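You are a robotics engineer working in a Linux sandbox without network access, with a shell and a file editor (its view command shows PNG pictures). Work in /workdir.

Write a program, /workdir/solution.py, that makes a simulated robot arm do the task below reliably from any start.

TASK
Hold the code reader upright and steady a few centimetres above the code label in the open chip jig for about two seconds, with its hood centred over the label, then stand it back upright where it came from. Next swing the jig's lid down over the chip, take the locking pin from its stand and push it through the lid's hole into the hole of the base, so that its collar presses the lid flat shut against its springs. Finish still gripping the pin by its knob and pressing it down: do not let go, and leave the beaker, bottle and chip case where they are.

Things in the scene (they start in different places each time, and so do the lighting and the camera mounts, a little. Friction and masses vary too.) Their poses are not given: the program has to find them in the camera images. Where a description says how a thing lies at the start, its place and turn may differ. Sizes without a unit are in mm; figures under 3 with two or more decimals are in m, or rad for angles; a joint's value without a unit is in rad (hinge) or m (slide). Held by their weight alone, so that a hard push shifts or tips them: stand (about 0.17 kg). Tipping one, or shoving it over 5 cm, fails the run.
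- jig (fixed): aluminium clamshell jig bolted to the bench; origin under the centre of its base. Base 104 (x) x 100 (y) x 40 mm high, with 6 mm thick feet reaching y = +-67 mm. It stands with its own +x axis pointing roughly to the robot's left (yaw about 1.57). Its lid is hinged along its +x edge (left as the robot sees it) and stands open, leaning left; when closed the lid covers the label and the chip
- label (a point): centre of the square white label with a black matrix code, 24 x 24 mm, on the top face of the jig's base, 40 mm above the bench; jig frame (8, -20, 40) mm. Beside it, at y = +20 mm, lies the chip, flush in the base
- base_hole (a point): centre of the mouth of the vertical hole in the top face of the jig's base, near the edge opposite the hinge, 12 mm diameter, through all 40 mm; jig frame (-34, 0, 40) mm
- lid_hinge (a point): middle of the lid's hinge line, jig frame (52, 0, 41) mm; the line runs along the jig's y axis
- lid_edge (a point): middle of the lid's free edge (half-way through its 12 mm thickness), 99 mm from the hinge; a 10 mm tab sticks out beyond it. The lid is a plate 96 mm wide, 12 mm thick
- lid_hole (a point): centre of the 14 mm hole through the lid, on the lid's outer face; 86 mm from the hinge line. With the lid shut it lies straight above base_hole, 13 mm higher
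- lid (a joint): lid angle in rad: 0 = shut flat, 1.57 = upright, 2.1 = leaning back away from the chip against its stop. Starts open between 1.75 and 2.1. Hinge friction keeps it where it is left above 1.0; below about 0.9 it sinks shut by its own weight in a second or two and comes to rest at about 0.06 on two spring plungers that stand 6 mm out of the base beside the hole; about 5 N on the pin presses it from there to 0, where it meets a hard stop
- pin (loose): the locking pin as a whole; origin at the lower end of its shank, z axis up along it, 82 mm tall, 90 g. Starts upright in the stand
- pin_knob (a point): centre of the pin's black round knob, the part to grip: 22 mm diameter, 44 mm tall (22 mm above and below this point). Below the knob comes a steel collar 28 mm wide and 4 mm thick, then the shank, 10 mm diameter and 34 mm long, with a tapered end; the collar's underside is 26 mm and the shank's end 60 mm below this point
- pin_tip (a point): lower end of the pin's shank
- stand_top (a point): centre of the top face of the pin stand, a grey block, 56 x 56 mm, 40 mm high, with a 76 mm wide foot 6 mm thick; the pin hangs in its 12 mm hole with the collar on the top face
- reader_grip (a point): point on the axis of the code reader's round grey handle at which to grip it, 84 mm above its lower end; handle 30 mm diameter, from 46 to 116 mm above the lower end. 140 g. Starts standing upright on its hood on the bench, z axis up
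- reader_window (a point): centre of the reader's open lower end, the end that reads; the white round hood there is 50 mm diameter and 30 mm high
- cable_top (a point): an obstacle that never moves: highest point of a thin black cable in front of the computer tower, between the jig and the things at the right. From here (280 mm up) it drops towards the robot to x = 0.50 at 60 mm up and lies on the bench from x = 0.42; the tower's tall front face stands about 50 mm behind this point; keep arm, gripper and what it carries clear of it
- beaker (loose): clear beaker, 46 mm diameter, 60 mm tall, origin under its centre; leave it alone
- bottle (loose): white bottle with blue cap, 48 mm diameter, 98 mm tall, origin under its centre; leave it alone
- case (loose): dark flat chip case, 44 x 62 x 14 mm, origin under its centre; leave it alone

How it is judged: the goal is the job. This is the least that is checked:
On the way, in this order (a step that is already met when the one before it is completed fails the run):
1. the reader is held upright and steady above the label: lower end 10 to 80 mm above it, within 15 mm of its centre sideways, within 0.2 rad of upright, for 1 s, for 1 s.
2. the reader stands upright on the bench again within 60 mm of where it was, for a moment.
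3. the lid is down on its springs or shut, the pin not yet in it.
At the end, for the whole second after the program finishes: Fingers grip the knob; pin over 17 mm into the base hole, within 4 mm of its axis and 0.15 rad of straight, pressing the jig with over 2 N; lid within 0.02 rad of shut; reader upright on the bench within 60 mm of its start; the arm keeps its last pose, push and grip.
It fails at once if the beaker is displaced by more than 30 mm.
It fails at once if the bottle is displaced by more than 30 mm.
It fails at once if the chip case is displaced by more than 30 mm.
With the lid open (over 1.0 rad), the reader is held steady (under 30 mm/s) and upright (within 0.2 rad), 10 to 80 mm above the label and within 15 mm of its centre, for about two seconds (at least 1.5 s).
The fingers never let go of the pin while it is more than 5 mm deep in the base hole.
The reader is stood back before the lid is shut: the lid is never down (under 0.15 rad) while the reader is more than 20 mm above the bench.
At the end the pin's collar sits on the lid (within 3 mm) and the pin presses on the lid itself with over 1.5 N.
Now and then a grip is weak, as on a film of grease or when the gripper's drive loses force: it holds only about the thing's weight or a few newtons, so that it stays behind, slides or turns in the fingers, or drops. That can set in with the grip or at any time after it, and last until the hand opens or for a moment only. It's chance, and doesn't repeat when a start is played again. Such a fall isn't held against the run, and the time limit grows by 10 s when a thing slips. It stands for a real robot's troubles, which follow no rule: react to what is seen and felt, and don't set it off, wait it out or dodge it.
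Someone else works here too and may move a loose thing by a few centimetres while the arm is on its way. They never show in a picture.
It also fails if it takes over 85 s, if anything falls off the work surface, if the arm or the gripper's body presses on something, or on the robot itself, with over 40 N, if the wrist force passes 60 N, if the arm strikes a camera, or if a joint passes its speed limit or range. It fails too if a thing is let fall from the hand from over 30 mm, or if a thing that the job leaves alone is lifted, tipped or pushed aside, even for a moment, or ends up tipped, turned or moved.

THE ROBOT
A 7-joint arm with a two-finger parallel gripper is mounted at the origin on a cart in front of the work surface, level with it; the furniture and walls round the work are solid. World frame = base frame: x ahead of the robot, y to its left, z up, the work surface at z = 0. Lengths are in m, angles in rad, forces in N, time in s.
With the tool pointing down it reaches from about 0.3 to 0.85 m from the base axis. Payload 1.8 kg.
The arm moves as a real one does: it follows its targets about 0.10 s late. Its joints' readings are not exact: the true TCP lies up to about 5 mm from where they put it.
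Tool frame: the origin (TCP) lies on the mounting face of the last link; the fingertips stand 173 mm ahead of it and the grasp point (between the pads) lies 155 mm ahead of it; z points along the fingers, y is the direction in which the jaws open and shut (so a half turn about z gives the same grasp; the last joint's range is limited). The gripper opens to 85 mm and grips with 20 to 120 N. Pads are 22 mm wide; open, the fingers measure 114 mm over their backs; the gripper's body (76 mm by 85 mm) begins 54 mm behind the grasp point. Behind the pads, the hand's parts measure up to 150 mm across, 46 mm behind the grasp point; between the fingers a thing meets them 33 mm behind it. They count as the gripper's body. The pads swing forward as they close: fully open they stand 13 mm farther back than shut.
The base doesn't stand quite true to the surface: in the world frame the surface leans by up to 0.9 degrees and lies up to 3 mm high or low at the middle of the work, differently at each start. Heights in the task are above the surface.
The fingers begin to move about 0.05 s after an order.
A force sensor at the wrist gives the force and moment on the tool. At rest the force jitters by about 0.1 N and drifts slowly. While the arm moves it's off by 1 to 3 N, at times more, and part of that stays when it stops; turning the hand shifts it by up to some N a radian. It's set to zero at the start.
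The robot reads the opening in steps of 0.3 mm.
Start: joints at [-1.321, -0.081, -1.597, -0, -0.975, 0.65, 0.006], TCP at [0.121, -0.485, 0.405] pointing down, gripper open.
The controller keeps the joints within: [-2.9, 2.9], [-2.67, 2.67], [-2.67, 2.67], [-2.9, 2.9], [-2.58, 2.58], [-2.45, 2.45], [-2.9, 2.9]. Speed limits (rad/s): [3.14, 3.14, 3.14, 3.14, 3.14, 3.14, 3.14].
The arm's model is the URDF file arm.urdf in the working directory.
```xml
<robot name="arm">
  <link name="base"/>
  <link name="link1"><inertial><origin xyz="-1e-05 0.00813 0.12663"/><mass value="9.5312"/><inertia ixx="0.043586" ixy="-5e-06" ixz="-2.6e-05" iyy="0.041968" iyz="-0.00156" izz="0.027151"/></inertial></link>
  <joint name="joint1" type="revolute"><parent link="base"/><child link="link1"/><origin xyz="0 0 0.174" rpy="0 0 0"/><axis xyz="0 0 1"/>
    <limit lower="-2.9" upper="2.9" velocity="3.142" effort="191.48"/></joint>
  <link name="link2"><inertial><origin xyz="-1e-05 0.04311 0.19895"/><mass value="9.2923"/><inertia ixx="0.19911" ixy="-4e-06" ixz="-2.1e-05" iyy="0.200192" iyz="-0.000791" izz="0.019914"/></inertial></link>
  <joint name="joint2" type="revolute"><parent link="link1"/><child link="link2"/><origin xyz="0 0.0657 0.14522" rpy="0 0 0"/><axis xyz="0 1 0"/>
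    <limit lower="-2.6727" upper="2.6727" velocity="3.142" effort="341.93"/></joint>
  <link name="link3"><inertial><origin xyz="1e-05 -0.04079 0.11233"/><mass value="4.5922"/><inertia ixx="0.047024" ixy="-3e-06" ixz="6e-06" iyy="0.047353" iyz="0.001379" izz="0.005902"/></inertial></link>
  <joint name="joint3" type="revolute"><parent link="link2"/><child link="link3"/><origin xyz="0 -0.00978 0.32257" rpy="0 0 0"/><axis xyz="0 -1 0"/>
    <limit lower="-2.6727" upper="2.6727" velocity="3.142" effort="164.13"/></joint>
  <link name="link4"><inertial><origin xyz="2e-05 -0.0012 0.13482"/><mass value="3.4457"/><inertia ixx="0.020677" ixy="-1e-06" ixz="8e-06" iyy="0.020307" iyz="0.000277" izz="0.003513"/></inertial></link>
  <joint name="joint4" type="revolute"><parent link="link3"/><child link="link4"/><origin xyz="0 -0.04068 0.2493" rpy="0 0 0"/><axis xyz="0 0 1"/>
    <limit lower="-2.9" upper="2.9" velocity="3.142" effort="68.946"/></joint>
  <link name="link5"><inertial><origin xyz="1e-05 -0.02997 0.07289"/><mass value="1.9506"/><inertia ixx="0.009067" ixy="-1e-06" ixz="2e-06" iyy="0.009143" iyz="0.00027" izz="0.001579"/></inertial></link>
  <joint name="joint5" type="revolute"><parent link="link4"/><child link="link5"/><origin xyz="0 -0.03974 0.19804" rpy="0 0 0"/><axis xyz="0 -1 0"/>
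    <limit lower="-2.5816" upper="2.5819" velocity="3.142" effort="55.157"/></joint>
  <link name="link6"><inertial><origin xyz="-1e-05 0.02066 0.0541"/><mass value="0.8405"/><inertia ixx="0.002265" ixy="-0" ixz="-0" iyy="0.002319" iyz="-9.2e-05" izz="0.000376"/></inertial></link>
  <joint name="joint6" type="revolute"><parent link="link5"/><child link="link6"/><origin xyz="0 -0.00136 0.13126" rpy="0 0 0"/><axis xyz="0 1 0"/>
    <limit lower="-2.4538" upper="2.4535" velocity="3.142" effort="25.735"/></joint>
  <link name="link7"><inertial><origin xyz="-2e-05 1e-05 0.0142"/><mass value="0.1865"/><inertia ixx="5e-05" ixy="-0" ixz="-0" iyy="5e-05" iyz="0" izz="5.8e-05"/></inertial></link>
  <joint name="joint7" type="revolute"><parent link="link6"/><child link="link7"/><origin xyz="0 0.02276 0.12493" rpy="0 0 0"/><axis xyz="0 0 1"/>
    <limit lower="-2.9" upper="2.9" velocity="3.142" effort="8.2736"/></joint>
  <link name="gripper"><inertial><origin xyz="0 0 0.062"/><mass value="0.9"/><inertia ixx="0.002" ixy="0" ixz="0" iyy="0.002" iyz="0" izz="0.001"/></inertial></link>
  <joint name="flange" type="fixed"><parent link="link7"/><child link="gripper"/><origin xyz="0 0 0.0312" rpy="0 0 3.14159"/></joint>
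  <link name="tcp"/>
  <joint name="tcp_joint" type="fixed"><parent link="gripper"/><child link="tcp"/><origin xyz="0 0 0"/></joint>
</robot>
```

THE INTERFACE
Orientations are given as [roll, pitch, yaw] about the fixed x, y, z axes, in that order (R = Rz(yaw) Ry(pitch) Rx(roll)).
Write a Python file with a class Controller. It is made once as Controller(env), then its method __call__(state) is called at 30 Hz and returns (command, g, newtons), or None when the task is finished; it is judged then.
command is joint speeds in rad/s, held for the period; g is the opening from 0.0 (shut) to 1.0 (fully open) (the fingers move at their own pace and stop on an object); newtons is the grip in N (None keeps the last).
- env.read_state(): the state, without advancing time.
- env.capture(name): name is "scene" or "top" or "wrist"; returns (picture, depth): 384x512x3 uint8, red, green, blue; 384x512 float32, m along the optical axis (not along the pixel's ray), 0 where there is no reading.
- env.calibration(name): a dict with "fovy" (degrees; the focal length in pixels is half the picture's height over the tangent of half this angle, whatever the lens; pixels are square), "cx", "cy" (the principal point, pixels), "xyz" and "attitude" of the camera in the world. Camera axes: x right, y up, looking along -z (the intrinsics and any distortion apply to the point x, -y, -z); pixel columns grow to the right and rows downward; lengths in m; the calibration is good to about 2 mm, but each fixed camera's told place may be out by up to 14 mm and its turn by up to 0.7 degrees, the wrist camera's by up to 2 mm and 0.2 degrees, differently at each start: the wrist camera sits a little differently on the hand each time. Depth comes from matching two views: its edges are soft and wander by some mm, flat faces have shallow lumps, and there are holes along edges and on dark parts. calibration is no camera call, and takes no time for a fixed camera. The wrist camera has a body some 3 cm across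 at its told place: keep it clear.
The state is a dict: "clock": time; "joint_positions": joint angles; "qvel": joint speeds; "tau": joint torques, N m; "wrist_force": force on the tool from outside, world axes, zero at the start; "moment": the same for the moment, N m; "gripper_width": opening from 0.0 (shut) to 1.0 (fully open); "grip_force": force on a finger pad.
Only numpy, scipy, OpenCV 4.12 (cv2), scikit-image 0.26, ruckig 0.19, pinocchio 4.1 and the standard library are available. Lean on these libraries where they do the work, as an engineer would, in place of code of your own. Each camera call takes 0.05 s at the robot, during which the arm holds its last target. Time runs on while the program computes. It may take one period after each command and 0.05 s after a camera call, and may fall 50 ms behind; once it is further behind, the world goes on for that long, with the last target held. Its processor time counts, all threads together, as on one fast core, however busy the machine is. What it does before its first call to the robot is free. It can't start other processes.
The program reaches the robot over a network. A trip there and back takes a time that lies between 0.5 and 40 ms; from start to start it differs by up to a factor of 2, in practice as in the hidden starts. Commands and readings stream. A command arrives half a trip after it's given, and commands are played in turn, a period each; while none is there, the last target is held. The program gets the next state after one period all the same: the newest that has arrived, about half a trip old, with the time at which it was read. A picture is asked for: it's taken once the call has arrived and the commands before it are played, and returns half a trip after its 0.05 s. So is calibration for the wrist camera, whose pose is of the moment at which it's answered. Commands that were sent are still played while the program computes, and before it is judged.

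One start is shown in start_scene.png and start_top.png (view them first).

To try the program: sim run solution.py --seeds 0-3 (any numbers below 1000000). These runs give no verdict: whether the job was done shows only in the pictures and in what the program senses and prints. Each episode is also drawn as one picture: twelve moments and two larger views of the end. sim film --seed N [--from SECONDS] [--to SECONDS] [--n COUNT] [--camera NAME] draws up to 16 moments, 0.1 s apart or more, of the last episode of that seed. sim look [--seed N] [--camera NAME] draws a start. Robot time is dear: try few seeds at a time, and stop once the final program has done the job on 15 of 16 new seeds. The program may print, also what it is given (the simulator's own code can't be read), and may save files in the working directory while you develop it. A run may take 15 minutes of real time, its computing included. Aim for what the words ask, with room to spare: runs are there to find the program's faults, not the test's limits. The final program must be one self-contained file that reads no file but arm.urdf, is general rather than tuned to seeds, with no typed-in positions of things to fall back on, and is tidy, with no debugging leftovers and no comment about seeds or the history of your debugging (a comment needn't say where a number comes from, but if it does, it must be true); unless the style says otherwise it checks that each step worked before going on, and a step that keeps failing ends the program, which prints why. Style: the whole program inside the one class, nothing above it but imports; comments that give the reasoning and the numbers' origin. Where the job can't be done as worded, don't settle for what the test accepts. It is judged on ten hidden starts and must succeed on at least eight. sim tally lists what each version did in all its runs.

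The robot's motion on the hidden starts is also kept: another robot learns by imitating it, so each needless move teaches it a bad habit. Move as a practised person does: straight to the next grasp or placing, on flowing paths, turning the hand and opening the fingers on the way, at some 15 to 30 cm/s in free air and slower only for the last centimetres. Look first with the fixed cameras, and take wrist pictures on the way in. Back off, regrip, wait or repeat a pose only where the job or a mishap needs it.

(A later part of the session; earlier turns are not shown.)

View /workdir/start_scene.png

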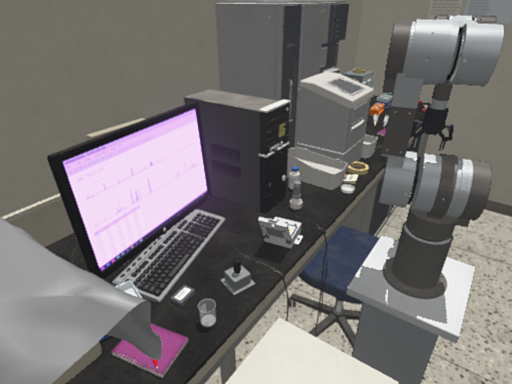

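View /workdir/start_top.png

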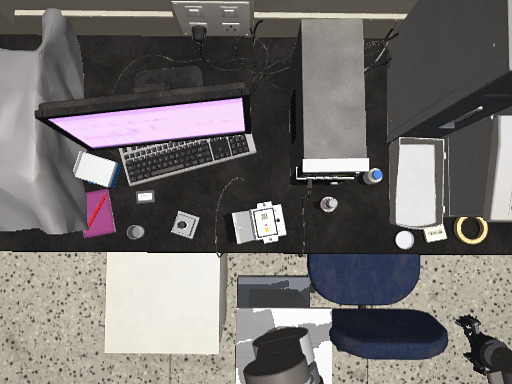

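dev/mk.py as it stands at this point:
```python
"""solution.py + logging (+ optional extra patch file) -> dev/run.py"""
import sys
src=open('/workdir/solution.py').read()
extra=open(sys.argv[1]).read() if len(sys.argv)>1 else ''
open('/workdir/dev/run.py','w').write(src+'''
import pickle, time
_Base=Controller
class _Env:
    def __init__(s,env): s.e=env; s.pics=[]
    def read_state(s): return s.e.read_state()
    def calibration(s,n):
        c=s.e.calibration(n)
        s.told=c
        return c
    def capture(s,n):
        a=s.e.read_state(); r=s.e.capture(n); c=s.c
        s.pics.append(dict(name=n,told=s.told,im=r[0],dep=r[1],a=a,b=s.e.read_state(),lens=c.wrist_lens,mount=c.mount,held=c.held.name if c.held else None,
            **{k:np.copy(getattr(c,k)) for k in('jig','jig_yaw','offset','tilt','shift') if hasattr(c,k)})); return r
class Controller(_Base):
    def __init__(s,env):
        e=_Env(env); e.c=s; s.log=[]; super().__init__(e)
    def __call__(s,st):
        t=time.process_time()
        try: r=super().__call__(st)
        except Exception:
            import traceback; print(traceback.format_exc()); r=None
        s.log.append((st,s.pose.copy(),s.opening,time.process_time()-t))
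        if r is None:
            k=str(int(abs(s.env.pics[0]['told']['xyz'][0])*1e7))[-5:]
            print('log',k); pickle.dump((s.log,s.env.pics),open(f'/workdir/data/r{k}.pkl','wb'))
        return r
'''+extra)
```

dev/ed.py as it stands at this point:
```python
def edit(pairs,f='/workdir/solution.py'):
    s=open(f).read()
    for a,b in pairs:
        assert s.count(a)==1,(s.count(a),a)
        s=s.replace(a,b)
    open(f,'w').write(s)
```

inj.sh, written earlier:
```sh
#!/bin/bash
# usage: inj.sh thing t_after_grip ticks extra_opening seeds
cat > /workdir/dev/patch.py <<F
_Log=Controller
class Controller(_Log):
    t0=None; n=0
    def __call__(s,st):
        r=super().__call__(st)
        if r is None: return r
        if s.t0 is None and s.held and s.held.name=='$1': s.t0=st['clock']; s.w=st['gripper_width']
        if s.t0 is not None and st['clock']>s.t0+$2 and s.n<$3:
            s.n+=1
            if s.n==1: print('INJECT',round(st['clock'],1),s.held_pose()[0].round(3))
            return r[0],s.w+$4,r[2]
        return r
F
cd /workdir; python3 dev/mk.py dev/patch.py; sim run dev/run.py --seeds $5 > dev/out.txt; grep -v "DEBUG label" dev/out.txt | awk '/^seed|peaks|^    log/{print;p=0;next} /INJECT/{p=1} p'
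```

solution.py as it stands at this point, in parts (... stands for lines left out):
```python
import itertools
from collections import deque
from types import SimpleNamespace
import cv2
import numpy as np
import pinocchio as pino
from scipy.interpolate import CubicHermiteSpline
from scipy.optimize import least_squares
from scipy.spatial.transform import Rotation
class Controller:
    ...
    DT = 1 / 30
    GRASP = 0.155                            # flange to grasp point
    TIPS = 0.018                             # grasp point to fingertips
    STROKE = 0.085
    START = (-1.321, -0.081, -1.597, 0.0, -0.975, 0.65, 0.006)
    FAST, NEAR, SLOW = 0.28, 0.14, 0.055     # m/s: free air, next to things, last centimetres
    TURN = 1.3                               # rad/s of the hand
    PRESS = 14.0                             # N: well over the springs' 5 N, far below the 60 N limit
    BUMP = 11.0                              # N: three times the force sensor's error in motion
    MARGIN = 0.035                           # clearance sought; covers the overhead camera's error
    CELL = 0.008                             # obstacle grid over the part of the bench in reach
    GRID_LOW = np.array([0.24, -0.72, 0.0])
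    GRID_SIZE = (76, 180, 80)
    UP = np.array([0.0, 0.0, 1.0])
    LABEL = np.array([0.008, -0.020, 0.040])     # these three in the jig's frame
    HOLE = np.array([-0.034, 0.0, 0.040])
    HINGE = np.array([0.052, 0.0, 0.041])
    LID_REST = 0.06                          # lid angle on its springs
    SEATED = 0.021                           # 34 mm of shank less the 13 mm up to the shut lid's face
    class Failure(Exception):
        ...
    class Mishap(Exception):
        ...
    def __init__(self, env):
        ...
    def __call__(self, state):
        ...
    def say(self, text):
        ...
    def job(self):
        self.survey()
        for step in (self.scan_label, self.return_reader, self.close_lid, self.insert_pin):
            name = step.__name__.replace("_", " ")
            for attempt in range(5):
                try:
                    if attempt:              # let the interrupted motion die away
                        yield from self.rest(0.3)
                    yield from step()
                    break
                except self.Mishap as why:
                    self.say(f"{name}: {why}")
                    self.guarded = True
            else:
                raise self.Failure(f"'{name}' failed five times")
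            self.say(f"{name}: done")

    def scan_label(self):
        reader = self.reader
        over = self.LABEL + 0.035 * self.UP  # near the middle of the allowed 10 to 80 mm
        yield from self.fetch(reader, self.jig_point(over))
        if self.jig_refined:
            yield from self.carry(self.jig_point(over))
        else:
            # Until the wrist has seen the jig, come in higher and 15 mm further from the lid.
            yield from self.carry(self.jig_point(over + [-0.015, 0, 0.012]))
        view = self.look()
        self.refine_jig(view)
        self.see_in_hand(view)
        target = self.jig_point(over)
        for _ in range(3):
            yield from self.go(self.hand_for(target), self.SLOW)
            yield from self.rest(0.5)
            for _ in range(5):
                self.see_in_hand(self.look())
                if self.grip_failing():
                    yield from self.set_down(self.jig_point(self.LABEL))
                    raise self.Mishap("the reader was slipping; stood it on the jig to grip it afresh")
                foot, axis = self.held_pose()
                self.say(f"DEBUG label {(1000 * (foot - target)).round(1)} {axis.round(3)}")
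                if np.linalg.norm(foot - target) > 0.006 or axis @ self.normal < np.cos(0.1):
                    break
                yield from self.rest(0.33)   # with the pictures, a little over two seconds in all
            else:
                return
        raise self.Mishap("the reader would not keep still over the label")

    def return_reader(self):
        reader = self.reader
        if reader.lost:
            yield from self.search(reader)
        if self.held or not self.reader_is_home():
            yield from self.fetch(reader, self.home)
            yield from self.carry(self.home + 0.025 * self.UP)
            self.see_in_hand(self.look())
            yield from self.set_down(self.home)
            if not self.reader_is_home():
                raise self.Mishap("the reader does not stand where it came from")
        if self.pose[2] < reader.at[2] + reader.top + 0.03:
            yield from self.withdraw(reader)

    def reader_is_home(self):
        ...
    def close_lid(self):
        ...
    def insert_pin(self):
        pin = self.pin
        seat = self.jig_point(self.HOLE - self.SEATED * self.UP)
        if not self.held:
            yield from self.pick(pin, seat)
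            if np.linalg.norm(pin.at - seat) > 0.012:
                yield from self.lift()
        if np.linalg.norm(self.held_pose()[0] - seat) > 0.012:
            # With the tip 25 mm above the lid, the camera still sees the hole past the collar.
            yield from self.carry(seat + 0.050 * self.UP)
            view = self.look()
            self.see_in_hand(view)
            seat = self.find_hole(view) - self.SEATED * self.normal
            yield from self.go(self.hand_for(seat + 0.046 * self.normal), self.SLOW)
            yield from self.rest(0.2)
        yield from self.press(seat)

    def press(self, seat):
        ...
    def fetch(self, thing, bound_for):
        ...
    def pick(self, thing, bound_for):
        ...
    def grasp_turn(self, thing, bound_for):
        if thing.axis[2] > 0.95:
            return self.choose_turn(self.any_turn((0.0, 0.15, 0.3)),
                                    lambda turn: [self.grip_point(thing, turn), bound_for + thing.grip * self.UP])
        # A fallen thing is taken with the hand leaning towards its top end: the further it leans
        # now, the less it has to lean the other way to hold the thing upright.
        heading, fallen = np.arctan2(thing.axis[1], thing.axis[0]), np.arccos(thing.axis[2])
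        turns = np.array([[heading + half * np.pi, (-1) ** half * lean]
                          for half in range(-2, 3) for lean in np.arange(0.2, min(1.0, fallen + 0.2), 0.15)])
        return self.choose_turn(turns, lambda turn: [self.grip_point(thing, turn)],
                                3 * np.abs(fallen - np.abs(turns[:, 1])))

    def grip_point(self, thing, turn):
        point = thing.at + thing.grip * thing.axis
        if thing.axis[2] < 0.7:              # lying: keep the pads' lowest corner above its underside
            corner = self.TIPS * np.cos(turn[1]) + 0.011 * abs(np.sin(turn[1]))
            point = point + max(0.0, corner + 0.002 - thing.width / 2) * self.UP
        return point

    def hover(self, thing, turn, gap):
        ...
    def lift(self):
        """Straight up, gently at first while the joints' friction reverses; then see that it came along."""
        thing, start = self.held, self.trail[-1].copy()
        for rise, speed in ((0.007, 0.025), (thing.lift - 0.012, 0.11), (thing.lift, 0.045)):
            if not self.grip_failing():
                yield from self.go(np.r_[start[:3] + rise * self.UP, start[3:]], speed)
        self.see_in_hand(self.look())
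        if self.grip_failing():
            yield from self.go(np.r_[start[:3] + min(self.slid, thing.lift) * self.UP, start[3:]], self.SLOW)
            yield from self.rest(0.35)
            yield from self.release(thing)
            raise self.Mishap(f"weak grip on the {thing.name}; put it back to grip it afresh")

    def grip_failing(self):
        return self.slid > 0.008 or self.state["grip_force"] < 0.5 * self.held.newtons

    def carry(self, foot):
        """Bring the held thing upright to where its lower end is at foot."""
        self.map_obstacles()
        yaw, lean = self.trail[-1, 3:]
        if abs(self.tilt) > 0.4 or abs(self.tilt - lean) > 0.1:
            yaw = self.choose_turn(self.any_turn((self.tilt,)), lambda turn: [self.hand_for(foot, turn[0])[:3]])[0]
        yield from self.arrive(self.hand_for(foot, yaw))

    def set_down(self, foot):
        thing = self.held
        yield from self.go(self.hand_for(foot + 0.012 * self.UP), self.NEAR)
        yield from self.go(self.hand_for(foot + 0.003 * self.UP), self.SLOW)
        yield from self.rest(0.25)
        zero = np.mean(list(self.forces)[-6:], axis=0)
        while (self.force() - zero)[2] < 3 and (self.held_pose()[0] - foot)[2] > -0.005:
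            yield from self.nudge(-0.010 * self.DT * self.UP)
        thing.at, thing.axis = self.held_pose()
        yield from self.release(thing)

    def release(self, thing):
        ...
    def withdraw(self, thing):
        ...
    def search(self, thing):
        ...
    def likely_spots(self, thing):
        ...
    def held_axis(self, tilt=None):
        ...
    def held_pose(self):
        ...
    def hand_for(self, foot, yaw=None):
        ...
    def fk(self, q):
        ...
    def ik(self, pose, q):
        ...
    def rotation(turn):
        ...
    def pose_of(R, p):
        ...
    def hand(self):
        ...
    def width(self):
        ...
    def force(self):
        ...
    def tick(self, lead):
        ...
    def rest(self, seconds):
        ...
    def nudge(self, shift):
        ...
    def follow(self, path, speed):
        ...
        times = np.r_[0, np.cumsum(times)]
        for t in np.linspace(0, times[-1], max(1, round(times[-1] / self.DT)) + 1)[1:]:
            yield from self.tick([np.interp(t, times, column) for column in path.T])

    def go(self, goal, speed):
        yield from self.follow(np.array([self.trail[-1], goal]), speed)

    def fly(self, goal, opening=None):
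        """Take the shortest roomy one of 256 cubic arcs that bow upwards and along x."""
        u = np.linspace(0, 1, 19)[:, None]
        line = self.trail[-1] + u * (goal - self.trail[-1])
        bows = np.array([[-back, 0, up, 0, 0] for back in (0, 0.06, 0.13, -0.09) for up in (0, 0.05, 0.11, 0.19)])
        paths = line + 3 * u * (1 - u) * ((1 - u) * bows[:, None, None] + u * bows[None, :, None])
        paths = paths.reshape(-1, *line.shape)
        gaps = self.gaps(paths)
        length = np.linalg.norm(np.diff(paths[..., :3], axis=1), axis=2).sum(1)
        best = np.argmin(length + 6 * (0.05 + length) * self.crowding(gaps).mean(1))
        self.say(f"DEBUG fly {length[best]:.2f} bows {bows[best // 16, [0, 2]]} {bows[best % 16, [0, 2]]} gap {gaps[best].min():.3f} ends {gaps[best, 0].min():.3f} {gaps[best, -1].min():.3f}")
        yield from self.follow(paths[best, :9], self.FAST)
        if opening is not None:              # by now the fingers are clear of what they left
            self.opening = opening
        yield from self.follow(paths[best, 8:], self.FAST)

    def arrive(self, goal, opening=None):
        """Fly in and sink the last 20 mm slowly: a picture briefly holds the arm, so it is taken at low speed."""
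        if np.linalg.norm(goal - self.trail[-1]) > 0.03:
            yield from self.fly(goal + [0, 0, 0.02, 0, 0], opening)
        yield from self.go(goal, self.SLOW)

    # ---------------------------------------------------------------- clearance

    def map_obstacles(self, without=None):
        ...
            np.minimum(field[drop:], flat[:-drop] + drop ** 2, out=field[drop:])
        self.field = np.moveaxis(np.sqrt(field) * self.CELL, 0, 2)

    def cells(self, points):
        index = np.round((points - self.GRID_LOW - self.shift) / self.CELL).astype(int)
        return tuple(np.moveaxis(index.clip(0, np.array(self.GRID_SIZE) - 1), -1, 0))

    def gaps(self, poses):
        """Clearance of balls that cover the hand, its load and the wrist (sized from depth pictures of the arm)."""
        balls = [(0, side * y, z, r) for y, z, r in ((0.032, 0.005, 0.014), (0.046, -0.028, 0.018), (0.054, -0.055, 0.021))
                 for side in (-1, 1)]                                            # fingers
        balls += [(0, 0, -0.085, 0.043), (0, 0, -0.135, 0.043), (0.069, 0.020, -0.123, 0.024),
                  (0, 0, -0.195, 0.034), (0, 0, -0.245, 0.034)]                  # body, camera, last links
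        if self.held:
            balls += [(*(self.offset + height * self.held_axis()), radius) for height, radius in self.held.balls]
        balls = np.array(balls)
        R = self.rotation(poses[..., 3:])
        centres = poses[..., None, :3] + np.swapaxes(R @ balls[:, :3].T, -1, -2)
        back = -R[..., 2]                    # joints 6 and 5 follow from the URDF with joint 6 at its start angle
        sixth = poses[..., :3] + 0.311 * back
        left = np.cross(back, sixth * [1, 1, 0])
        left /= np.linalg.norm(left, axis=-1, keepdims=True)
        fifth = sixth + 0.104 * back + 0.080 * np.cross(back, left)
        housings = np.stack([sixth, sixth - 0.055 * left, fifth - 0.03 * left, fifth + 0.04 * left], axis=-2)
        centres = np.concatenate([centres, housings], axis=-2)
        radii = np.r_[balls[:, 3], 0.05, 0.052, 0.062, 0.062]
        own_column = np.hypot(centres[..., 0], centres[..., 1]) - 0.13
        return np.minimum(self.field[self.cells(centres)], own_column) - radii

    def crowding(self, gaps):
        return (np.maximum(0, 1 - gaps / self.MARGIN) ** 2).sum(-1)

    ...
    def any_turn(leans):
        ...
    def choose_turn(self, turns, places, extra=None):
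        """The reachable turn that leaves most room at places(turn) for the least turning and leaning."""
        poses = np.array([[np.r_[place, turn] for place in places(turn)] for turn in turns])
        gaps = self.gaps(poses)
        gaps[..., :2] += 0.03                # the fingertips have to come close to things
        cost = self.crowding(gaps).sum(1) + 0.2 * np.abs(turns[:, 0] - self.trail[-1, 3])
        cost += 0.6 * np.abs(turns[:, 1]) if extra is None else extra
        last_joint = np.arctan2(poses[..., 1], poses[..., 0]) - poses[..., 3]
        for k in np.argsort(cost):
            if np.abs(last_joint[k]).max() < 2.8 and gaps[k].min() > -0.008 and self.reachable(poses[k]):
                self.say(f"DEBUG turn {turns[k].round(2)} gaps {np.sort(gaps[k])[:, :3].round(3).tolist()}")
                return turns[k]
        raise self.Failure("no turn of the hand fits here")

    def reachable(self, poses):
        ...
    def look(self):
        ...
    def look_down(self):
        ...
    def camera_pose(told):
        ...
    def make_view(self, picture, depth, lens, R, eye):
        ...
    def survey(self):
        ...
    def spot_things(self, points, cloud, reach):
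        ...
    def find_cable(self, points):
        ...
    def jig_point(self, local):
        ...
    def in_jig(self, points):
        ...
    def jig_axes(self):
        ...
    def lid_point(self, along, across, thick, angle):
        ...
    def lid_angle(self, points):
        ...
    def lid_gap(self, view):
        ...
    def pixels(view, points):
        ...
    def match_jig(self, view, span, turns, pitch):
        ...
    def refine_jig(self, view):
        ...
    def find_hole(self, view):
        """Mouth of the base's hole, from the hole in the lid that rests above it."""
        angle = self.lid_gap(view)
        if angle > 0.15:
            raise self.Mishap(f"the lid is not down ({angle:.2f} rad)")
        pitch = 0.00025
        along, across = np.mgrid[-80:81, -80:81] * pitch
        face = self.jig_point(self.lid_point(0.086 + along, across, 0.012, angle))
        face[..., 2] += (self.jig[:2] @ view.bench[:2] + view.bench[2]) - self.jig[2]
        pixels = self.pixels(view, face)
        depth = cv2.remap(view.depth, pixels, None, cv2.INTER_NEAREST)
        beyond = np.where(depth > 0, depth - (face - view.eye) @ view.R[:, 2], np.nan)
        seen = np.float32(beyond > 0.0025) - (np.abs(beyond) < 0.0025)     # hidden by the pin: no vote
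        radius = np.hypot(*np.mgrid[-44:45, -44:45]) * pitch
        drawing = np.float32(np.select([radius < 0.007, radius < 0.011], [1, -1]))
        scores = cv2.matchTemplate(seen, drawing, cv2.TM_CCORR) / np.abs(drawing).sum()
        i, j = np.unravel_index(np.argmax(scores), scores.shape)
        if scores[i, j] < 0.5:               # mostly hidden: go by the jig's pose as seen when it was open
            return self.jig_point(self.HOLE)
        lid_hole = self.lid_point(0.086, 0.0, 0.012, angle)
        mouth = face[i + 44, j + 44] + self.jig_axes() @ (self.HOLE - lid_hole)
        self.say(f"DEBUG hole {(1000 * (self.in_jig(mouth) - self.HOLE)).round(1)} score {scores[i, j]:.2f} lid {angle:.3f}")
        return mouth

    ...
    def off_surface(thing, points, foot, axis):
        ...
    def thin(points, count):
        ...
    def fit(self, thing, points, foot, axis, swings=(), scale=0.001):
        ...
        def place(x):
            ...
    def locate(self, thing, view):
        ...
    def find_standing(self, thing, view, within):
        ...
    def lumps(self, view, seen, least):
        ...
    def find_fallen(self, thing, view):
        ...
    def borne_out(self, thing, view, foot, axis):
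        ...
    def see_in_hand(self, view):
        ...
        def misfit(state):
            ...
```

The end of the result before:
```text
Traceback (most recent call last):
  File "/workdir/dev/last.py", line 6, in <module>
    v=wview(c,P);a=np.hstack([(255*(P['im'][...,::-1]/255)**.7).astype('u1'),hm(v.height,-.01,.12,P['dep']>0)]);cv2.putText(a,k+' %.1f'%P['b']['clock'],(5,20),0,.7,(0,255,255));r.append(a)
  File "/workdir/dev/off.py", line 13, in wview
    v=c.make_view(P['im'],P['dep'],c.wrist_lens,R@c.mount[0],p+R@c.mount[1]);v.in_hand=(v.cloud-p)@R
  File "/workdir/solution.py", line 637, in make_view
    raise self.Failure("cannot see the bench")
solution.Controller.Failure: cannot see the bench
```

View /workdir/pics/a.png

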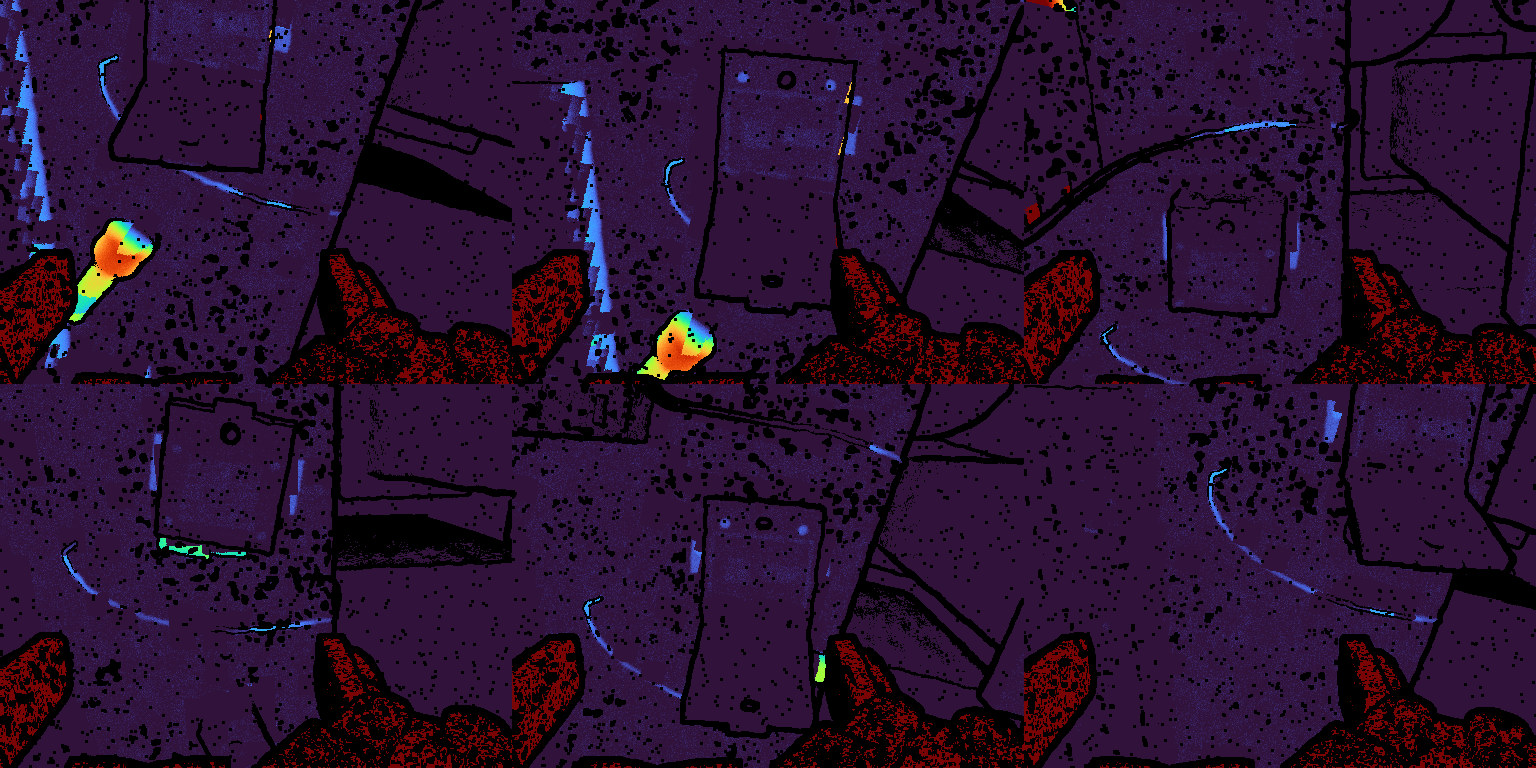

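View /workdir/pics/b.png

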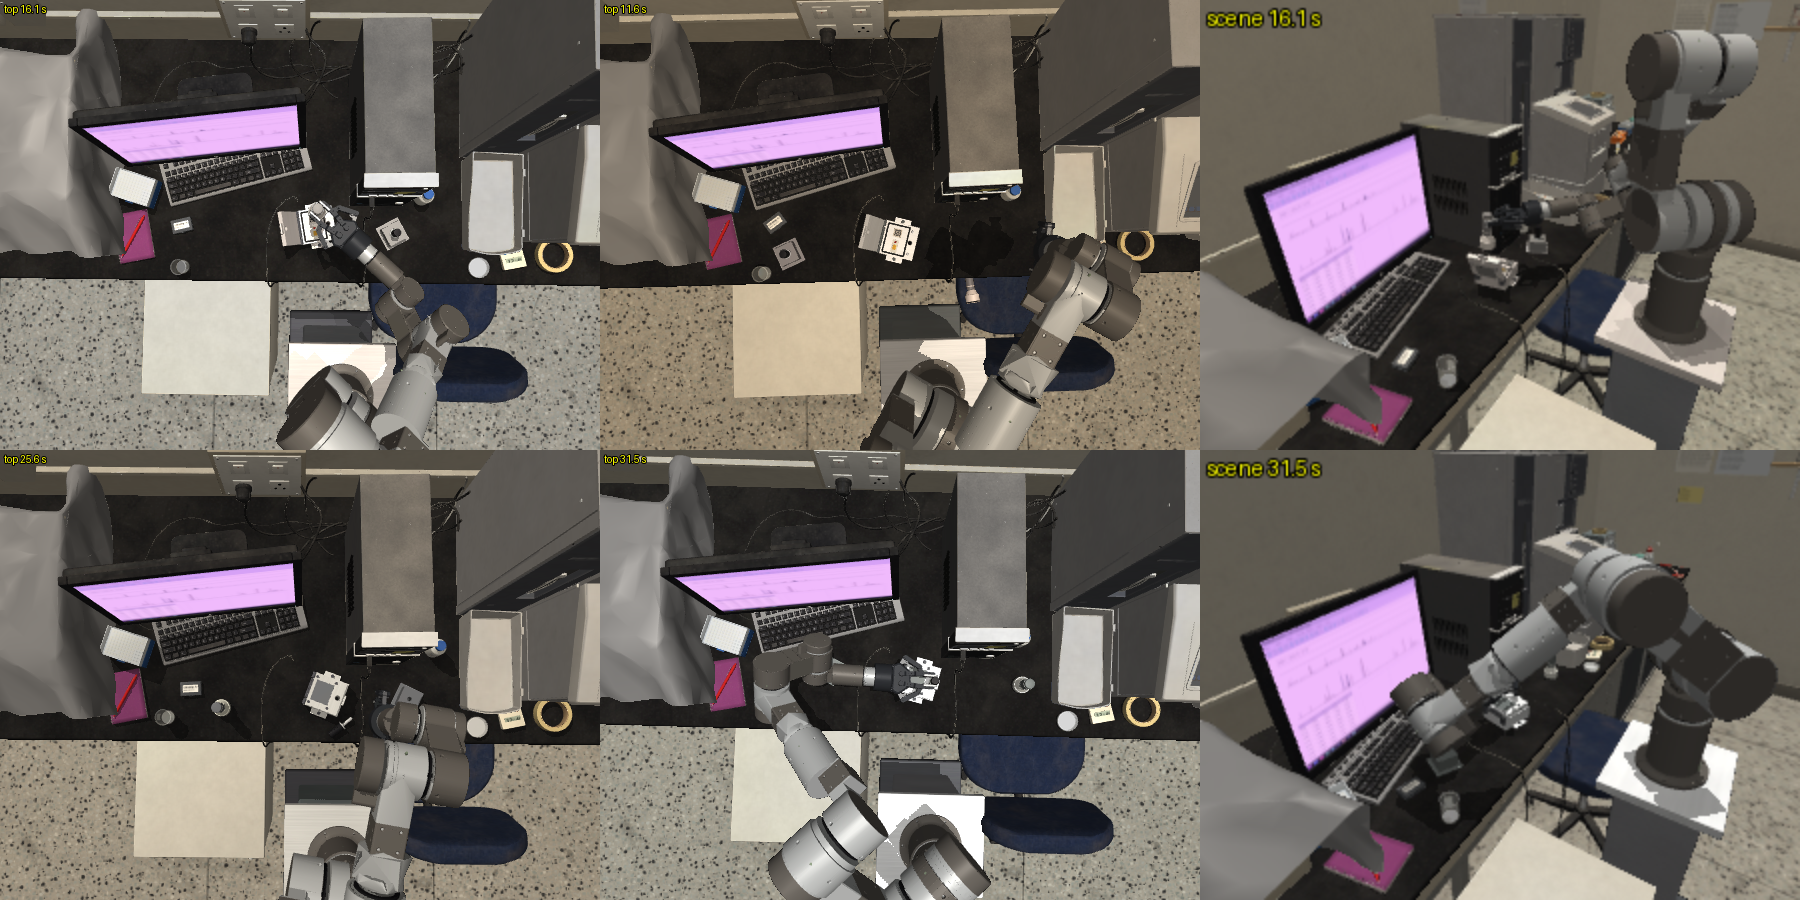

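```bash
cd /workdir; cat > dev/sum.sh <<'E'
grep -v "DEBUG \(label\|turn\|regrip\|collar\|lid\|jig \[.*reader\)\|label: done\|reader: done\|lid: done\|printed\|drawn" /workdir/dev/out.txt | awk '/DEBUG in hand/{if($NF>2||/dtilt/)print;next} /DEBUG fly/{if($(NF-3)<0.008)print;next} 1' | sed 's/peaks.*limit)://;s/DEBUG//' | cut -c1-150
E
python3 dev/mk.py; sim run dev/run.py --seeds 13-22 > dev/out.txt; bash dev/sum.sh
```

```text
seed 13: ran (25.25 s, 0.24 s of it while the program computed)
   {'wrist_N': 17.06, 'joint_speed': 0.32}
      2.2 s   reader at [ 0.4617 -0.2438  0.0022] [0. 0. 1.], off [-14.4 -11.1   2.2] turn [-1.3  0. ]
      6.0 s   jig [0.445  0.0448 0.0035] 1.386 score 0.34 shift [-0.011  -0.009   0.0035] normal [ 0.0042 -0.002   1.    ]
     16.8 s   pin at [0.4395 0.3358 0.0108] [ 0.01 -0.01  1.  ], off [-2.6  5.4  1.3] turn [-1.8  0. ]
     20.7 s   hole [-0.8  1.2 -0.2] score 0.93 lid 0.056
     23.9 s   seat [ 0.2  0.1 -0.5] lid -0.002 force [-3.4  0.1 17.4] slid 0.0000
     23.9 s  insert pin: done
    log 37032
seed 14: ran (25.32 s, 0.24 s of it while the program computed)
   {'wrist_N': 17.77, 'joint_speed': 0.29}
      3.8 s   reader at [0.4892 0.3171 0.0014] [-0.01  0.    1.  ], off [ 1.8 -8.6  1.4] turn [-1.3  0. ]
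      7.2 s   jig [0.4373 0.1312 0.003 ] 1.806 score 0.37 shift [ 0.0055 -0.0111  0.003 ] normal [-0.0141  0.0051  1.    ]
     17.0 s   pin at [ 0.4151 -0.1421  0.0096] [-0.01  0.01  1.  ], off [-3.4 -4.4  0.6] turn [-1.2  0. ]
     20.7 s   hole [-1.8  1.   0.1] score 0.77 lid 0.054
     24.0 s   seat [ 0.2  0.3 -1.4] lid -0.004 force [-4.   1.  18.8] slid 0.0000
     24.0 s  insert pin: done
    log 53239
seed 15: ran (28.6 s, 0.41 s of it while the program computed)
   {'wrist_N': 15.81, 'joint_speed': 0.3}
      4.2 s   reader at [0.4014 0.459  0.0041] [-0.01 -0.02  1.  ], off [1.8 3.6 4.1] turn [-1.5  0. ]
      8.5 s   jig [ 4.743e-01  6.020e-02 -3.000e-04] 1.246 score 0.35 shift [ 0.0056 -0.0052 -0.0003] normal [-0.0091 -0.0144  1.    ]
     19.9 s   pin at [ 0.456  -0.2853  0.0017] [-0.01 -0.01  1.  ], off [-2.3 -6.6 -4. ] turn [-1.9  0. ]
     24.0 s   hole [-1.8  0.8 -0.3] score 0.81 lid 0.059
     27.2 s   seat [ 0.6 -0.3  0.2] lid 0.001 force [-2.7  0.4 16.4] slid 0.0000
     27.2 s  insert pin: done
    log 09373
seed 16: ran (25.06 s, 0.34 s of it while the program computed)
   {'wrist_N': 15.56, 'joint_speed': 0.27}
      2.2 s   reader at [ 0.4042 -0.1388  0.0061] [-0.    0.01  1.  ], off [13.3  7.7  6.1] turn [-1.3  0. ]
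      5.7 s   jig [0.4886 0.0755 0.004 ] 1.436 score 0.26 shift [0.0106 0.0128 0.004 ] normal [-0.0022  0.0057  1.    ]
     16.6 s   pin at [0.4564 0.3835 0.0094] [-0.  0.  1.], off [-2.1  1.6 -0.6] turn [-1.7   0.15]
     20.6 s   hole [-0.5 -0.8  0.5] score 0.94 lid 0.062
     23.7 s   seat [1.  0.3 0.5] lid 0.003 force [-2.8 -1.  16. ] slid 0.0000
     23.7 s  insert pin: done
    log 20986
seed 17: ran (26.67 s, 0.37 s of it while the program computed)
   {'wrist_N': 15.68, 'joint_speed': 0.27}
      3.9 s   reader at [0.4922 0.3492 0.0075] [-0.01 -0.01  1.  ], off [17.3 -1.4  7.5] turn [-1.3  0. ]
      7.8 s   jig [0.4711 0.092  0.005 ] 1.456 score 0.38 shift [ 0.0181 -0.0099  0.005 ] normal [-0.0076 -0.0119  1.    ]
     18.2 s   pin at [ 0.4281 -0.1848  0.0072] [-0.01 -0.01  1.  ], off [-1.6 -4.5 -3.8] turn [-1.6  0. ]
     22.0 s   hole [-1.8  1.3 -0.2] score 0.72 lid 0.055
     25.3 s   seat [ 0.4  0.1 -0.9] lid -0.002 force [-2.7  0.8 16. ] slid 0.0000
     25.3 s  insert pin: done
    log 81766
seed 18: ran (26.07 s, 0.38 s of it while the program computed)
   {'wrist_N': 17.84, 'joint_speed': 0.28}
      3.8 s   reader at [0.537  0.2787 0.0059] [-0.02 -0.    1.  ], off [-1.4 -2.6  5.9] turn [-1.5  0. ]
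      7.5 s   jig [0.455  0.0534 0.0035] 1.256 score 0.38 shift [-0.003  -0.0096  0.0035] normal [-0.0179 -0.0027  1.    ]
     17.8 s   pin at [ 0.4692 -0.2406  0.0099] [-0.02  0.    1.  ], off [-1.5 -2.7  0.4] turn [-1.7  0. ]
     21.5 s   in hand [ 0.4  0.7 66. ] tilt -0.003 slid 4.8
     21.5 s   hole [-1.5 -0.5  0.4] score 0.62 lid 0.058
     24.7 s   in hand [ 0.4  0.7 65.9] tilt -0.003 slid 4.7
     24.7 s   seat [0.5 0.2 0.2] lid -0.001 force [-3.8  1.  18. ] slid 0.0047
     24.7 s  insert pin: done
    log 50224
seed 19: ran (26.77 s, 0.38 s of it while the program computed)
   {'wrist_N': 15.93, 'joint_speed': 0.27}
      4.0 s   reader at [0.462  0.3835 0.0031] [-0.01 -0.01  1.  ], off [-8.2 -8.2  3.1] turn [-1.3  0. ]
      8.0 s   jig [ 4.564e-01  1.086e-01 -1.000e-04] 1.256 score 0.37 shift [-0.0063 -0.0137 -0.0001] normal [-0.0147 -0.007   1.    ]
     18.5 s   pin at [ 0.4397 -0.1833  0.0046] [-0.01 -0.    1.  ], off [-2.9 -1.  -1.3] turn [-1.7  0. ]
     22.3 s   hole [-2.3  1.5  1.1] score 0.67 lid 0.059
     25.4 s   seat [ 0.6  0.6 -0.1] lid 0.000 force [-2.6  2.1 15.9] slid 0.0000
     25.4 s  insert pin: done
    log 32029
seed 20: ran (26.29 s, 0.35 s of it while the program computed)
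   {'wrist_N': 18.37, 'joint_speed': 0.3}
      3.6 s   reader at [0.4485 0.3151 0.0017] [-0.01  0.    1.  ], off [ 8.1 18.2  1.7] turn [-1.3  0. ]
      7.6 s   jig [0.4307 0.1082 0.0037] 1.576 score 0.25 shift [0.0077 0.0152 0.0037] normal [-0.015   0.0059  1.    ]
     10.7 s   fly 0.36 bows [0.   0.19] [0.   0.19] gap 0.007 ends 0.019 0.027
     17.9 s   pin at [ 0.4255 -0.2212  0.0121] [-0.01  0.01  1.  ], off [-2.1 -1.7  2.5] turn [-1.5  0. ]
     21.8 s   hole [-1.5  1.3  0. ] score 0.69 lid 0.056
     24.9 s   seat [ 0.6  0.3 -0.8] lid -0.002 force [-3.7  1.2 17.9] slid 0.0000
     24.9 s  insert pin: done
    log 37639
seed 21: ran (27.04 s, 0.3 s of it while the program computed)
   {'wrist_N': 17.03, 'joint_speed': 0.29}
      4.0 s   reader at [0.4171 0.4061 0.0032] [0.01 0.   1.  ], off [-13.8  -6.2   3.2] turn [-1.4  0. ]
      8.1 s   jig [0.4905 0.0612 0.005 ] 1.256 score 0.38 shift [-0.0114 -0.0132  0.005 ] normal [0.0097 0.0071 1.    ]
     18.7 s   pin at [ 0.4702 -0.1815  0.0126] [0.01 0.01 1.  ], off [2.5 1.4 1.6] turn [-1.8  0. ]
     22.5 s   hole [-1.2 -1.  -0.5] score 0.74 lid 0.056
     25.7 s   seat [ 0.3 -0.  -0.4] lid -0.003 force [-3.5  0.2 17.7] slid 0.0000
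     25.7 s  insert pin: done
    log 97700
seed 22: ran (27.88 s, 0.29 s of it while the program computed)
   {'wrist_N': 16.08, 'joint_speed': 0.28}
      4.1 s   reader at [ 0.4663  0.4451 -0.0017] [0. 0. 1.], off [ 1.5  8.5 -1.7] turn [-1.3  0. ]
      8.6 s   jig [ 0.4467  0.0517 -0.0007] 1.656 score 0.35 shift [ 0.0057  0.0036 -0.0007] normal [3.0e-04 5.6e-03 1.0e+00]
     11.6 s   fly 0.49 bows [0.09 0.19] [0.09 0.11] gap -0.005 ends 0.019 0.027
     19.5 s   pin at [ 0.4395 -0.1639  0.0072] [0.   0.01 1.  ], off [ 1.8 -4.2  1.9] turn [-1.4  0. ]
     23.0 s   hole [-1.3  0.3  0.8] score 0.68 lid 0.058
     26.5 s   seat [ 0.1  0.3 -0.2] lid -0.000 force [-2.3  0.  15.5] slid 0.0000
     26.5 s  insert pin: done
    log 69054
10 run
```

```bash
cd /workdir; python3 - <<'E'
import sys;sys.path.insert(0,'dev')
from ed import edit
s=open('solution.py').read()
def span(a,b): i=s.index(a);return s[i:s.index(b,i)]
edit([
(span("    def fly(","    def arrive("),'''    def fly(self, goal, opening=None):
        """Take the shortest roomy one of 256 cubic arcs, whose ends bow upwards and along x."""
        u = np.linspace(0, 1, 25)[:, None]
        line = self.trail[-1] + (0.3 * u + 0.7 * u ** 2 * (3 - 2 * u)) * (goal - self.trail[-1])
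        bows = np.array([[x, 0, up, 0, 0] for x in (0, -0.04, -0.10, 0.08) for up in (0, 0.045, 0.11, 0.19)])
        paths = line + 3 * u * (1 - u) * ((1 - u) * bows[:, None, None] + u * bows[None, :, None])
        paths = paths.reshape(-1, *line.shape)
        gaps = self.gaps(paths, self.held)
        steps = np.linalg.norm(np.diff(paths[..., :3], axis=1), axis=2)
        risk = 4 * self.crowding(gaps)
        if self.held:                        # what slips out near the bench's front edge rolls off it
            risk += 15 * np.maximum(0, 0.43 - paths[..., 0])
        best = np.argmin((steps * (1 + (risk[:, 1:] + risk[:, :-1]) / 2)).sum(1))
        self.say(f"DEBUG fly {steps[best].sum():.2f} bows {bows[best // 16, [0, 2]]} {bows[best % 16, [0, 2]]} gap {gaps[best].min():.3f} ends {gaps[best, 0].min():.3f} {gaps[best, -1].min():.3f}")
        yield from self.follow(paths[best, :13], self.FAST)
        if opening is not None:              # by now the fingers are clear of what they left
            self.opening = opening
        yield from self.follow(paths[best, 12:], self.FAST)

'''),
("    def gaps(self, poses):","    def gaps(self, poses, load):"),
('''        if self.held:
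            balls += [(*(self.offset + height * self.held_axis()), radius) for height, radius in self.held.balls]''','''        if load:
            balls += [(*(self.offset + height * self.held_axis()), radius) for height, radius in load.balls]'''),
("        gaps = self.gaps(poses)\n","        gaps = self.gaps(poses, None)\n"),
('''        return (np.maximum(0, 1 - gaps / self.MARGIN) ** 2).sum(-1)''','''        """A cost that starts at the margin and grows steeply under 15 mm."""
        return (np.maximum(0, 1 - gaps / self.MARGIN) ** 2 + 6 * np.maximum(0, 1 - gaps / 0.015) ** 2).sum(-1)'''),
(span("        # A fallen thing is taken with","    def grip_point("),'''        # A fallen thing is taken with the camera over its lower end and the hand leaning towards its
        # top: the further it leans now, the less it has to lean the other way to hold the thing upright.
        # The jaws straighten a thing that they meet a little askew.
        heading, fallen = np.arctan2(thing.axis[1], thing.axis[0]), np.arccos(thing.axis[2])
        options = np.array(list(itertools.product((-np.pi, np.pi), (0, -0.4, 0.4), np.arange(-0.95, 0.3, 0.15))))
        turns = np.c_[heading + options[:, 0] + options[:, 1], options[:, 2]]
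        return self.choose_turn(turns, lambda turn: [self.grip_point(thing, turn)],
                                6 * np.abs(fallen + turns[:, 1]) + 10 * np.abs(options[:, 1]))

'''),
('''    def grip_failing(self):''','''    def lay_afresh(self):
        """Lay the held thing on the barest bit of bench, turned so that a well-leaning hand can take it."""
        thing, lean = self.held, self.trail[-1, 4]
        self.map_obstacles()
        x, y = np.indices(self.tops.shape) * self.CELL + (self.GRID_LOW + self.shift)[:2, None, None]
        room = cv2.distanceTransform(np.uint8(self.tops < 0.014), cv2.DIST_L2, 5) * ((np.abs(x - 0.48) < 0.05) & (np.abs(y) < 0.45))
        spot = np.array([x.flat[room.argmax()], y.flat[room.argmax()], self.shift[2] + 0.025])

        def grip(turn):
            return [spot - (thing.grip - thing.top / 2) * np.array([np.cos(turn[0]), np.sin(turn[0]), 0])]

        turn = np.array([self.choose_turn(self.any_turn((-0.95,)), grip)[0], lean])
        R = self.rotation(turn)
        upness = (R @ self.held_axis())[2]
        lowest = (R @ self.offset)[2] + (thing.outline @ [-np.sqrt(1 - upness ** 2), upness]).min()
        goal = np.r_[grip(turn)[0], turn]
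        yield from self.arrive(goal + [0, 0, 0.03, 0, 0])
        goal[2] = self.look().bench @ [*goal[:2], 1] - lowest
        yield from self.set_down(goal)

    def grip_failing(self):'''),
(span("    def set_down(","        thing.at, thing.axis = self.held_pose()\n        yield from self.release"),'''    def set_down(self, goal):
        """Lower the hand to goal, the last millimetres by feel, and let go."""
        thing = self.held
        yield from self.go(goal + [0, 0, 0.012, 0, 0], self.NEAR)
        yield from self.go(goal + [0, 0, 0.003, 0, 0], self.SLOW)
        yield from self.rest(0.25)
        zero = np.mean(list(self.forces)[-6:], axis=0)
        while (self.force() - zero)[2] < 3 and self.pose[2] > goal[2] - 0.006:
            yield from self.nudge(-0.010 * self.DT * self.UP)
'''),
("self.set_down(self.jig_point(self.LABEL))","self.set_down(self.hand_for(self.jig_point(self.LABEL)))"),
("self.set_down(self.home)","self.set_down(self.hand_for(self.home))"),
('''            raise self.Mishap(f"weak grip on the {thing.name}; put it back to grip it afresh")
''','''            raise self.Mishap(f"weak grip on the {thing.name}; put it back to grip it afresh")
        if self.tilt > 1.0:                  # held upright like this, the camera would look past the jig
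            yield from self.lay_afresh()
            raise self.Mishap(f"the {thing.name} lay awkwardly; moved it to grip it afresh")
'''),
("for attempt in range(5):","for attempt in range(6):"),("failed five times","failed six times"),
('''            # With the tip 25 mm above the lid, the camera still sees the hole past the collar.
            yield from self.carry(seat + 0.050 * self.UP)
''','''            # With the tip 11 mm above the lid and 6 mm beyond the hole, the camera sees the hole past the collar.
            yaw = self.trail[-1, 3]
            yield from self.carry(seat + [-0.006 * np.cos(yaw), -0.006 * np.sin(yaw), 0.050])
'''),
('''        mouth = face[i + 44, j + 44] + self.jig_axes() @ (self.HOLE - lid_hole)
''','''        # The far wall's top 2.5 mm pass for the lid's face, which draws the match half that towards the camera.
        ray = face[i + 44, j + 44] - view.eye
        mouth = face[i + 44, j + 44] + 0.00125 * ray / np.linalg.norm(ray) * [1, 1, 0] + self.jig_axes() @ (self.HOLE - lid_hole)
'''),
("6 * np.abs(fallen + turns[:, 1])","6 * np.abs(fallen + turns[:, 1])"),
])
E
dev/inj.sh reader 1.5 8 0.2 9 | grep -v "regrip"; dev/inj.sh pin 1.5 8 0.15 11-12| grep -v "regrip"
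```

```text
seed 9: ran (32.72 s, 0.44 s of it while the program computed)
  peaks (forces smoothed over 0.04 s; joint_speed as a share of its limit): {'wrist_N': 15.98, 'joint_speed': 0.27}
    INJECT 6.9 [0.469 0.318 0.139]
      7.4 s  scan label: the reader slipped out of the fingers
      8.2 s  DEBUG turn [-1.3  0. ] gaps [[0.042, 0.042, 0.052]]
      8.2 s  DEBUG fly 0.14 bows [0. 0.] [0. 0.] gap 0.042 ends 0.042 0.042
      9.3 s  found the reader standing at [ 0.479  0.266 -0.   ]
      9.3 s  DEBUG turn [-1.3  0. ] gaps [[0.037, 0.042, 0.042], [0.04, 0.042, 0.042]]
      9.3 s  DEBUG fly 0.07 bows [0. 0.] [0. 0.] gap 0.042 ends 0.042 0.042
     10.0 s  DEBUG reader at [4.777e-01 2.661e-01 4.000e-04] [0.01 0.01 1.  ], off [-1.   0.3  0.5] turn [-1.3  0. ]
     12.1 s  DEBUG in hand [ 0.4  1.2 92.9] tilt 0.004 slid 0.0
     12.1 s  DEBUG fly 0.37 bows [-0.1   0.19] [-0.1   0.11] gap 0.015 ends 0.015 0.027
     13.9 s  DEBUG jig [0.5018 0.0816 0.    ] 1.736 score 0.35 shift [-0.0123 -0.0053  0.    ] normal [0.0048 0.0067 1.    ]
     13.9 s  DEBUG in hand [ 0.5  1.1 93. ] tilt 0.004 slid 0.0
     14.9 s  DEBUG in hand [ 0.4  1.1 92.8] tilt 0.004 slid 0.0
     15.3 s  DEBUG in hand [ 0.4  1.  92.8] tilt 0.004 slid 0.0
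     15.7 s  DEBUG in hand [ 0.4  1.1 92.9] tilt 0.004 slid 0.0
     16.1 s  DEBUG in hand [ 0.4  1.  92.9] tilt 0.004 slid 0.0
     16.5 s  DEBUG in hand [ 0.4  1.1 92.9] tilt 0.004 slid 0.0
     16.8 s  scan label: done
     16.8 s  DEBUG fly 0.39 bows [-0.04  0.19] [0.   0.11] gap 0.019 ends 0.019 0.035
     18.6 s  DEBUG in hand [ 0.4  1.1 92.9] tilt 0.004 slid 0.0
     20.3 s  return reader: done
     20.3 s  DEBUG turn [-1.4  0. ] gaps [[0.022, 0.029, 0.042], [0.042, 0.042, 0.043], [0.042, 0.042, 0.044]]
     20.3 s  DEBUG fly 0.15 bows [0. 0.] [0. 0.] gap 0.029 ends 0.029 0.033
     22.8 s  DEBUG lid 0.68
     22.8 s  close lid: done
     22.8 s  DEBUG turn [-2.7   0.15] gaps [[0.04, 0.041, 0.041], [0.025, 0.03, 0.032]]
     22.8 s  DEBUG fly 0.30 bows [-0.1  0. ] [-0.1  0. ] gap 0.040 ends 0.042 0.042
     24.4 s  DEBUG pin at [ 0.4795 -0.1458  0.0087] [0.01 0.01 1.  ], off [ 0.3 -0.8  2.7] turn [-2.7   0.15]
     26.6 s  DEBUG in hand [ 9.2  0.9 60.2] tilt 0.161 slid 0.0
     26.6 s  DEBUG fly 0.28 bows [-0.1    0.045] [-0.1    0.045] gap 0.016 ends 0.016 0.021
     28.1 s  DEBUG in hand [ 9.2  1.2 60.2] tilt 0.161 slid 0.0
     28.1 s  DEBUG hole [1.8 0.8 1.1] score 0.93 lid 0.060
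     31.4 s  DEBUG in hand [ 9.3  1.2 60.1] tilt 0.161 slid 0.0
     31.4 s  DEBUG seat [ 1.7  0.2 -0.1] lid -0.000 force [-3.5 -0.6 16.5] slid 0.0000
     31.4 s  DEBUG collar 0.0530
     31.4 s  insert pin: done
    log 49205
seed 9 drawn, picture: /workdir/pics/film_48_9.png
seed 11: ran (40.98 s, 0.88 s of it while the program computed)
  peaks (forces smoothed over 0.04 s; joint_speed as a share of its limit): {'wrist_N': 14.73, 'joint_speed': 0.73}
    INJECT 21.7 [ 0.446 -0.141  0.09 ]
     22.1 s  insert pin: the pin slipped out of the fingers
     22.9 s  DEBUG turn [-1.6  0. ] gaps [[0.04, 0.042, 0.042]]
     22.9 s  DEBUG fly 0.14 bows [-0.04   0.045] [0. 0.] gap 0.025 ends 0.037 0.040
     24.0 s  found the pin fallen at [ 0.402 -0.084  0.018]
     24.0 s  DEBUG turn [-1.8  -0.05] gaps [[0.014, 0.016, 0.016]]
     24.0 s  DEBUG fly 0.16 bows [0. 0.] [0. 0.] gap 0.027 ends 0.040 0.027
     25.3 s  DEBUG pin at [ 0.4029 -0.0842  0.0171] [-0.17  0.98 -0.1 ], off [ 0.8  0.2 -0.7] turn [-1.8  -0.05]
     27.4 s  DEBUG in hand [60.   0.6  7.4] tilt 1.630 slid 5.5
     27.4 s  DEBUG turn [-1.6  -0.95] gaps [[0.014, 0.022, 0.022]]
     27.4 s  DEBUG fly 0.34 bows [0.08 0.11] [0. 0.] gap 0.020 ends 0.023 0.042
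     30.4 s  insert pin: the pin lay awkwardly; moved it to grip it afresh
     30.7 s  DEBUG turn [-1.6  -0.95] gaps [[0.019, 0.022, 0.022]]
     30.7 s  DEBUG fly 0.12 bows [0.    0.045] [0.08 0.  ] gap -0.005 ends 0.002 -0.005
     32.0 s  DEBUG pin at [0.5048 0.1931 0.0129] [ 0.03  1.   -0.06], off [-2.1 -2.3 -1.3] turn [-1.6  -0.95]
     34.5 s  DEBUG in hand [28.8  0.9 53.5] tilt 0.686 slid 0.6
     34.5 s  DEBUG turn [-2.4   0.69] gaps [[0.024, 0.029, 0.035]]
     34.5 s  DEBUG fly 0.28 bows [0.    0.045] [-0.04   0.045] gap 0.014 ends 0.014 0.024
     36.4 s  DEBUG in hand [29.1  0.7 53.6] tilt 0.686 slid 0.8
     36.4 s  DEBUG hole [-0.8 -0.3  1.3] score 0.90 lid 0.058
     39.6 s  DEBUG in hand [30.8  0.8 55.7] tilt 0.686 slid 3.6
     39.6 s  DEBUG seat [ 1.9  0.4 -0.7] lid -0.002 force [-3.3 -0.2 15.8] slid 0.0036
     39.6 s  DEBUG collar 0.0526
     39.6 s  insert pin: done
    log 49390
seed 12: ran (37.48 s, 0.49 s of it while the program computed)
  peaks (forces smoothed over 0.04 s; joint_speed as a share of its limit): {'wrist_N': 29.2, 'joint_speed': 0.44}
    INJECT 21.2 [0.503 0.244 0.096]
     21.7 s  insert pin: the pin slipped out of the fingers
     22.5 s  DEBUG turn [-1.6  0. ] gaps [[0.042, 0.042, 0.052]]
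     22.5 s  DEBUG fly 0.17 bows [0. 0.] [0. 0.] gap 0.034 ends 0.034 0.042
     23.7 s  found the pin fallen at [0.487 0.199 0.022]
     23.7 s  DEBUG turn [1.26 0.1 ] gaps [[0.016, 0.019, 0.022]]
     23.7 s  DEBUG fly 0.15 bows [0. 0.] [0. 0.] gap 0.031 ends 0.042 0.037
     26.5 s  DEBUG pin at [0.4877 0.2014 0.021 ] [-0.31 -0.95 -0.06], off [ 0.7  2.6 -0.7] turn [1.26 0.1 ]
     28.1 s  DEBUG in hand [60.2  0.3  0.7] tilt 1.733 slid 0.8
     28.8 s  insert pin: weak grip on the pin; put it back to grip it afresh
     29.1 s  DEBUG turn [1.26 0.1 ] gaps [[0.016, 0.018, 0.019]]
     29.1 s  DEBUG fly 0.07 bows [0.    0.045] [0. 0.] gap 0.002 ends 0.002 0.037
     29.8 s  DEBUG pin at [0.485  0.2004 0.021 ] [-0.31 -0.95 -0.06], off [0.1 0.3 0.3] turn [1.26 0.1 ]
     31.9 s  DEBUG in hand [59.5  0.2  1.7] tilt 1.733 slid 0.1
     31.9 s  DEBUG turn [-1.2  -0.95] gaps [[0.012, 0.015, 0.018]]
     31.9 s  DEBUG fly 0.10 bows [0. 0.] [0. 0.] gap 0.019 ends 0.019 0.042
     35.9 s  insert pin: bumped into something
     36.2 s  stopped: no turn of the hand fits here
    log 25021
seed 11 drawn, picture: /workdir/pics/film_50_11.png
seed 12 drawn, picture: /workdir/pics/film_50_12.png
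```

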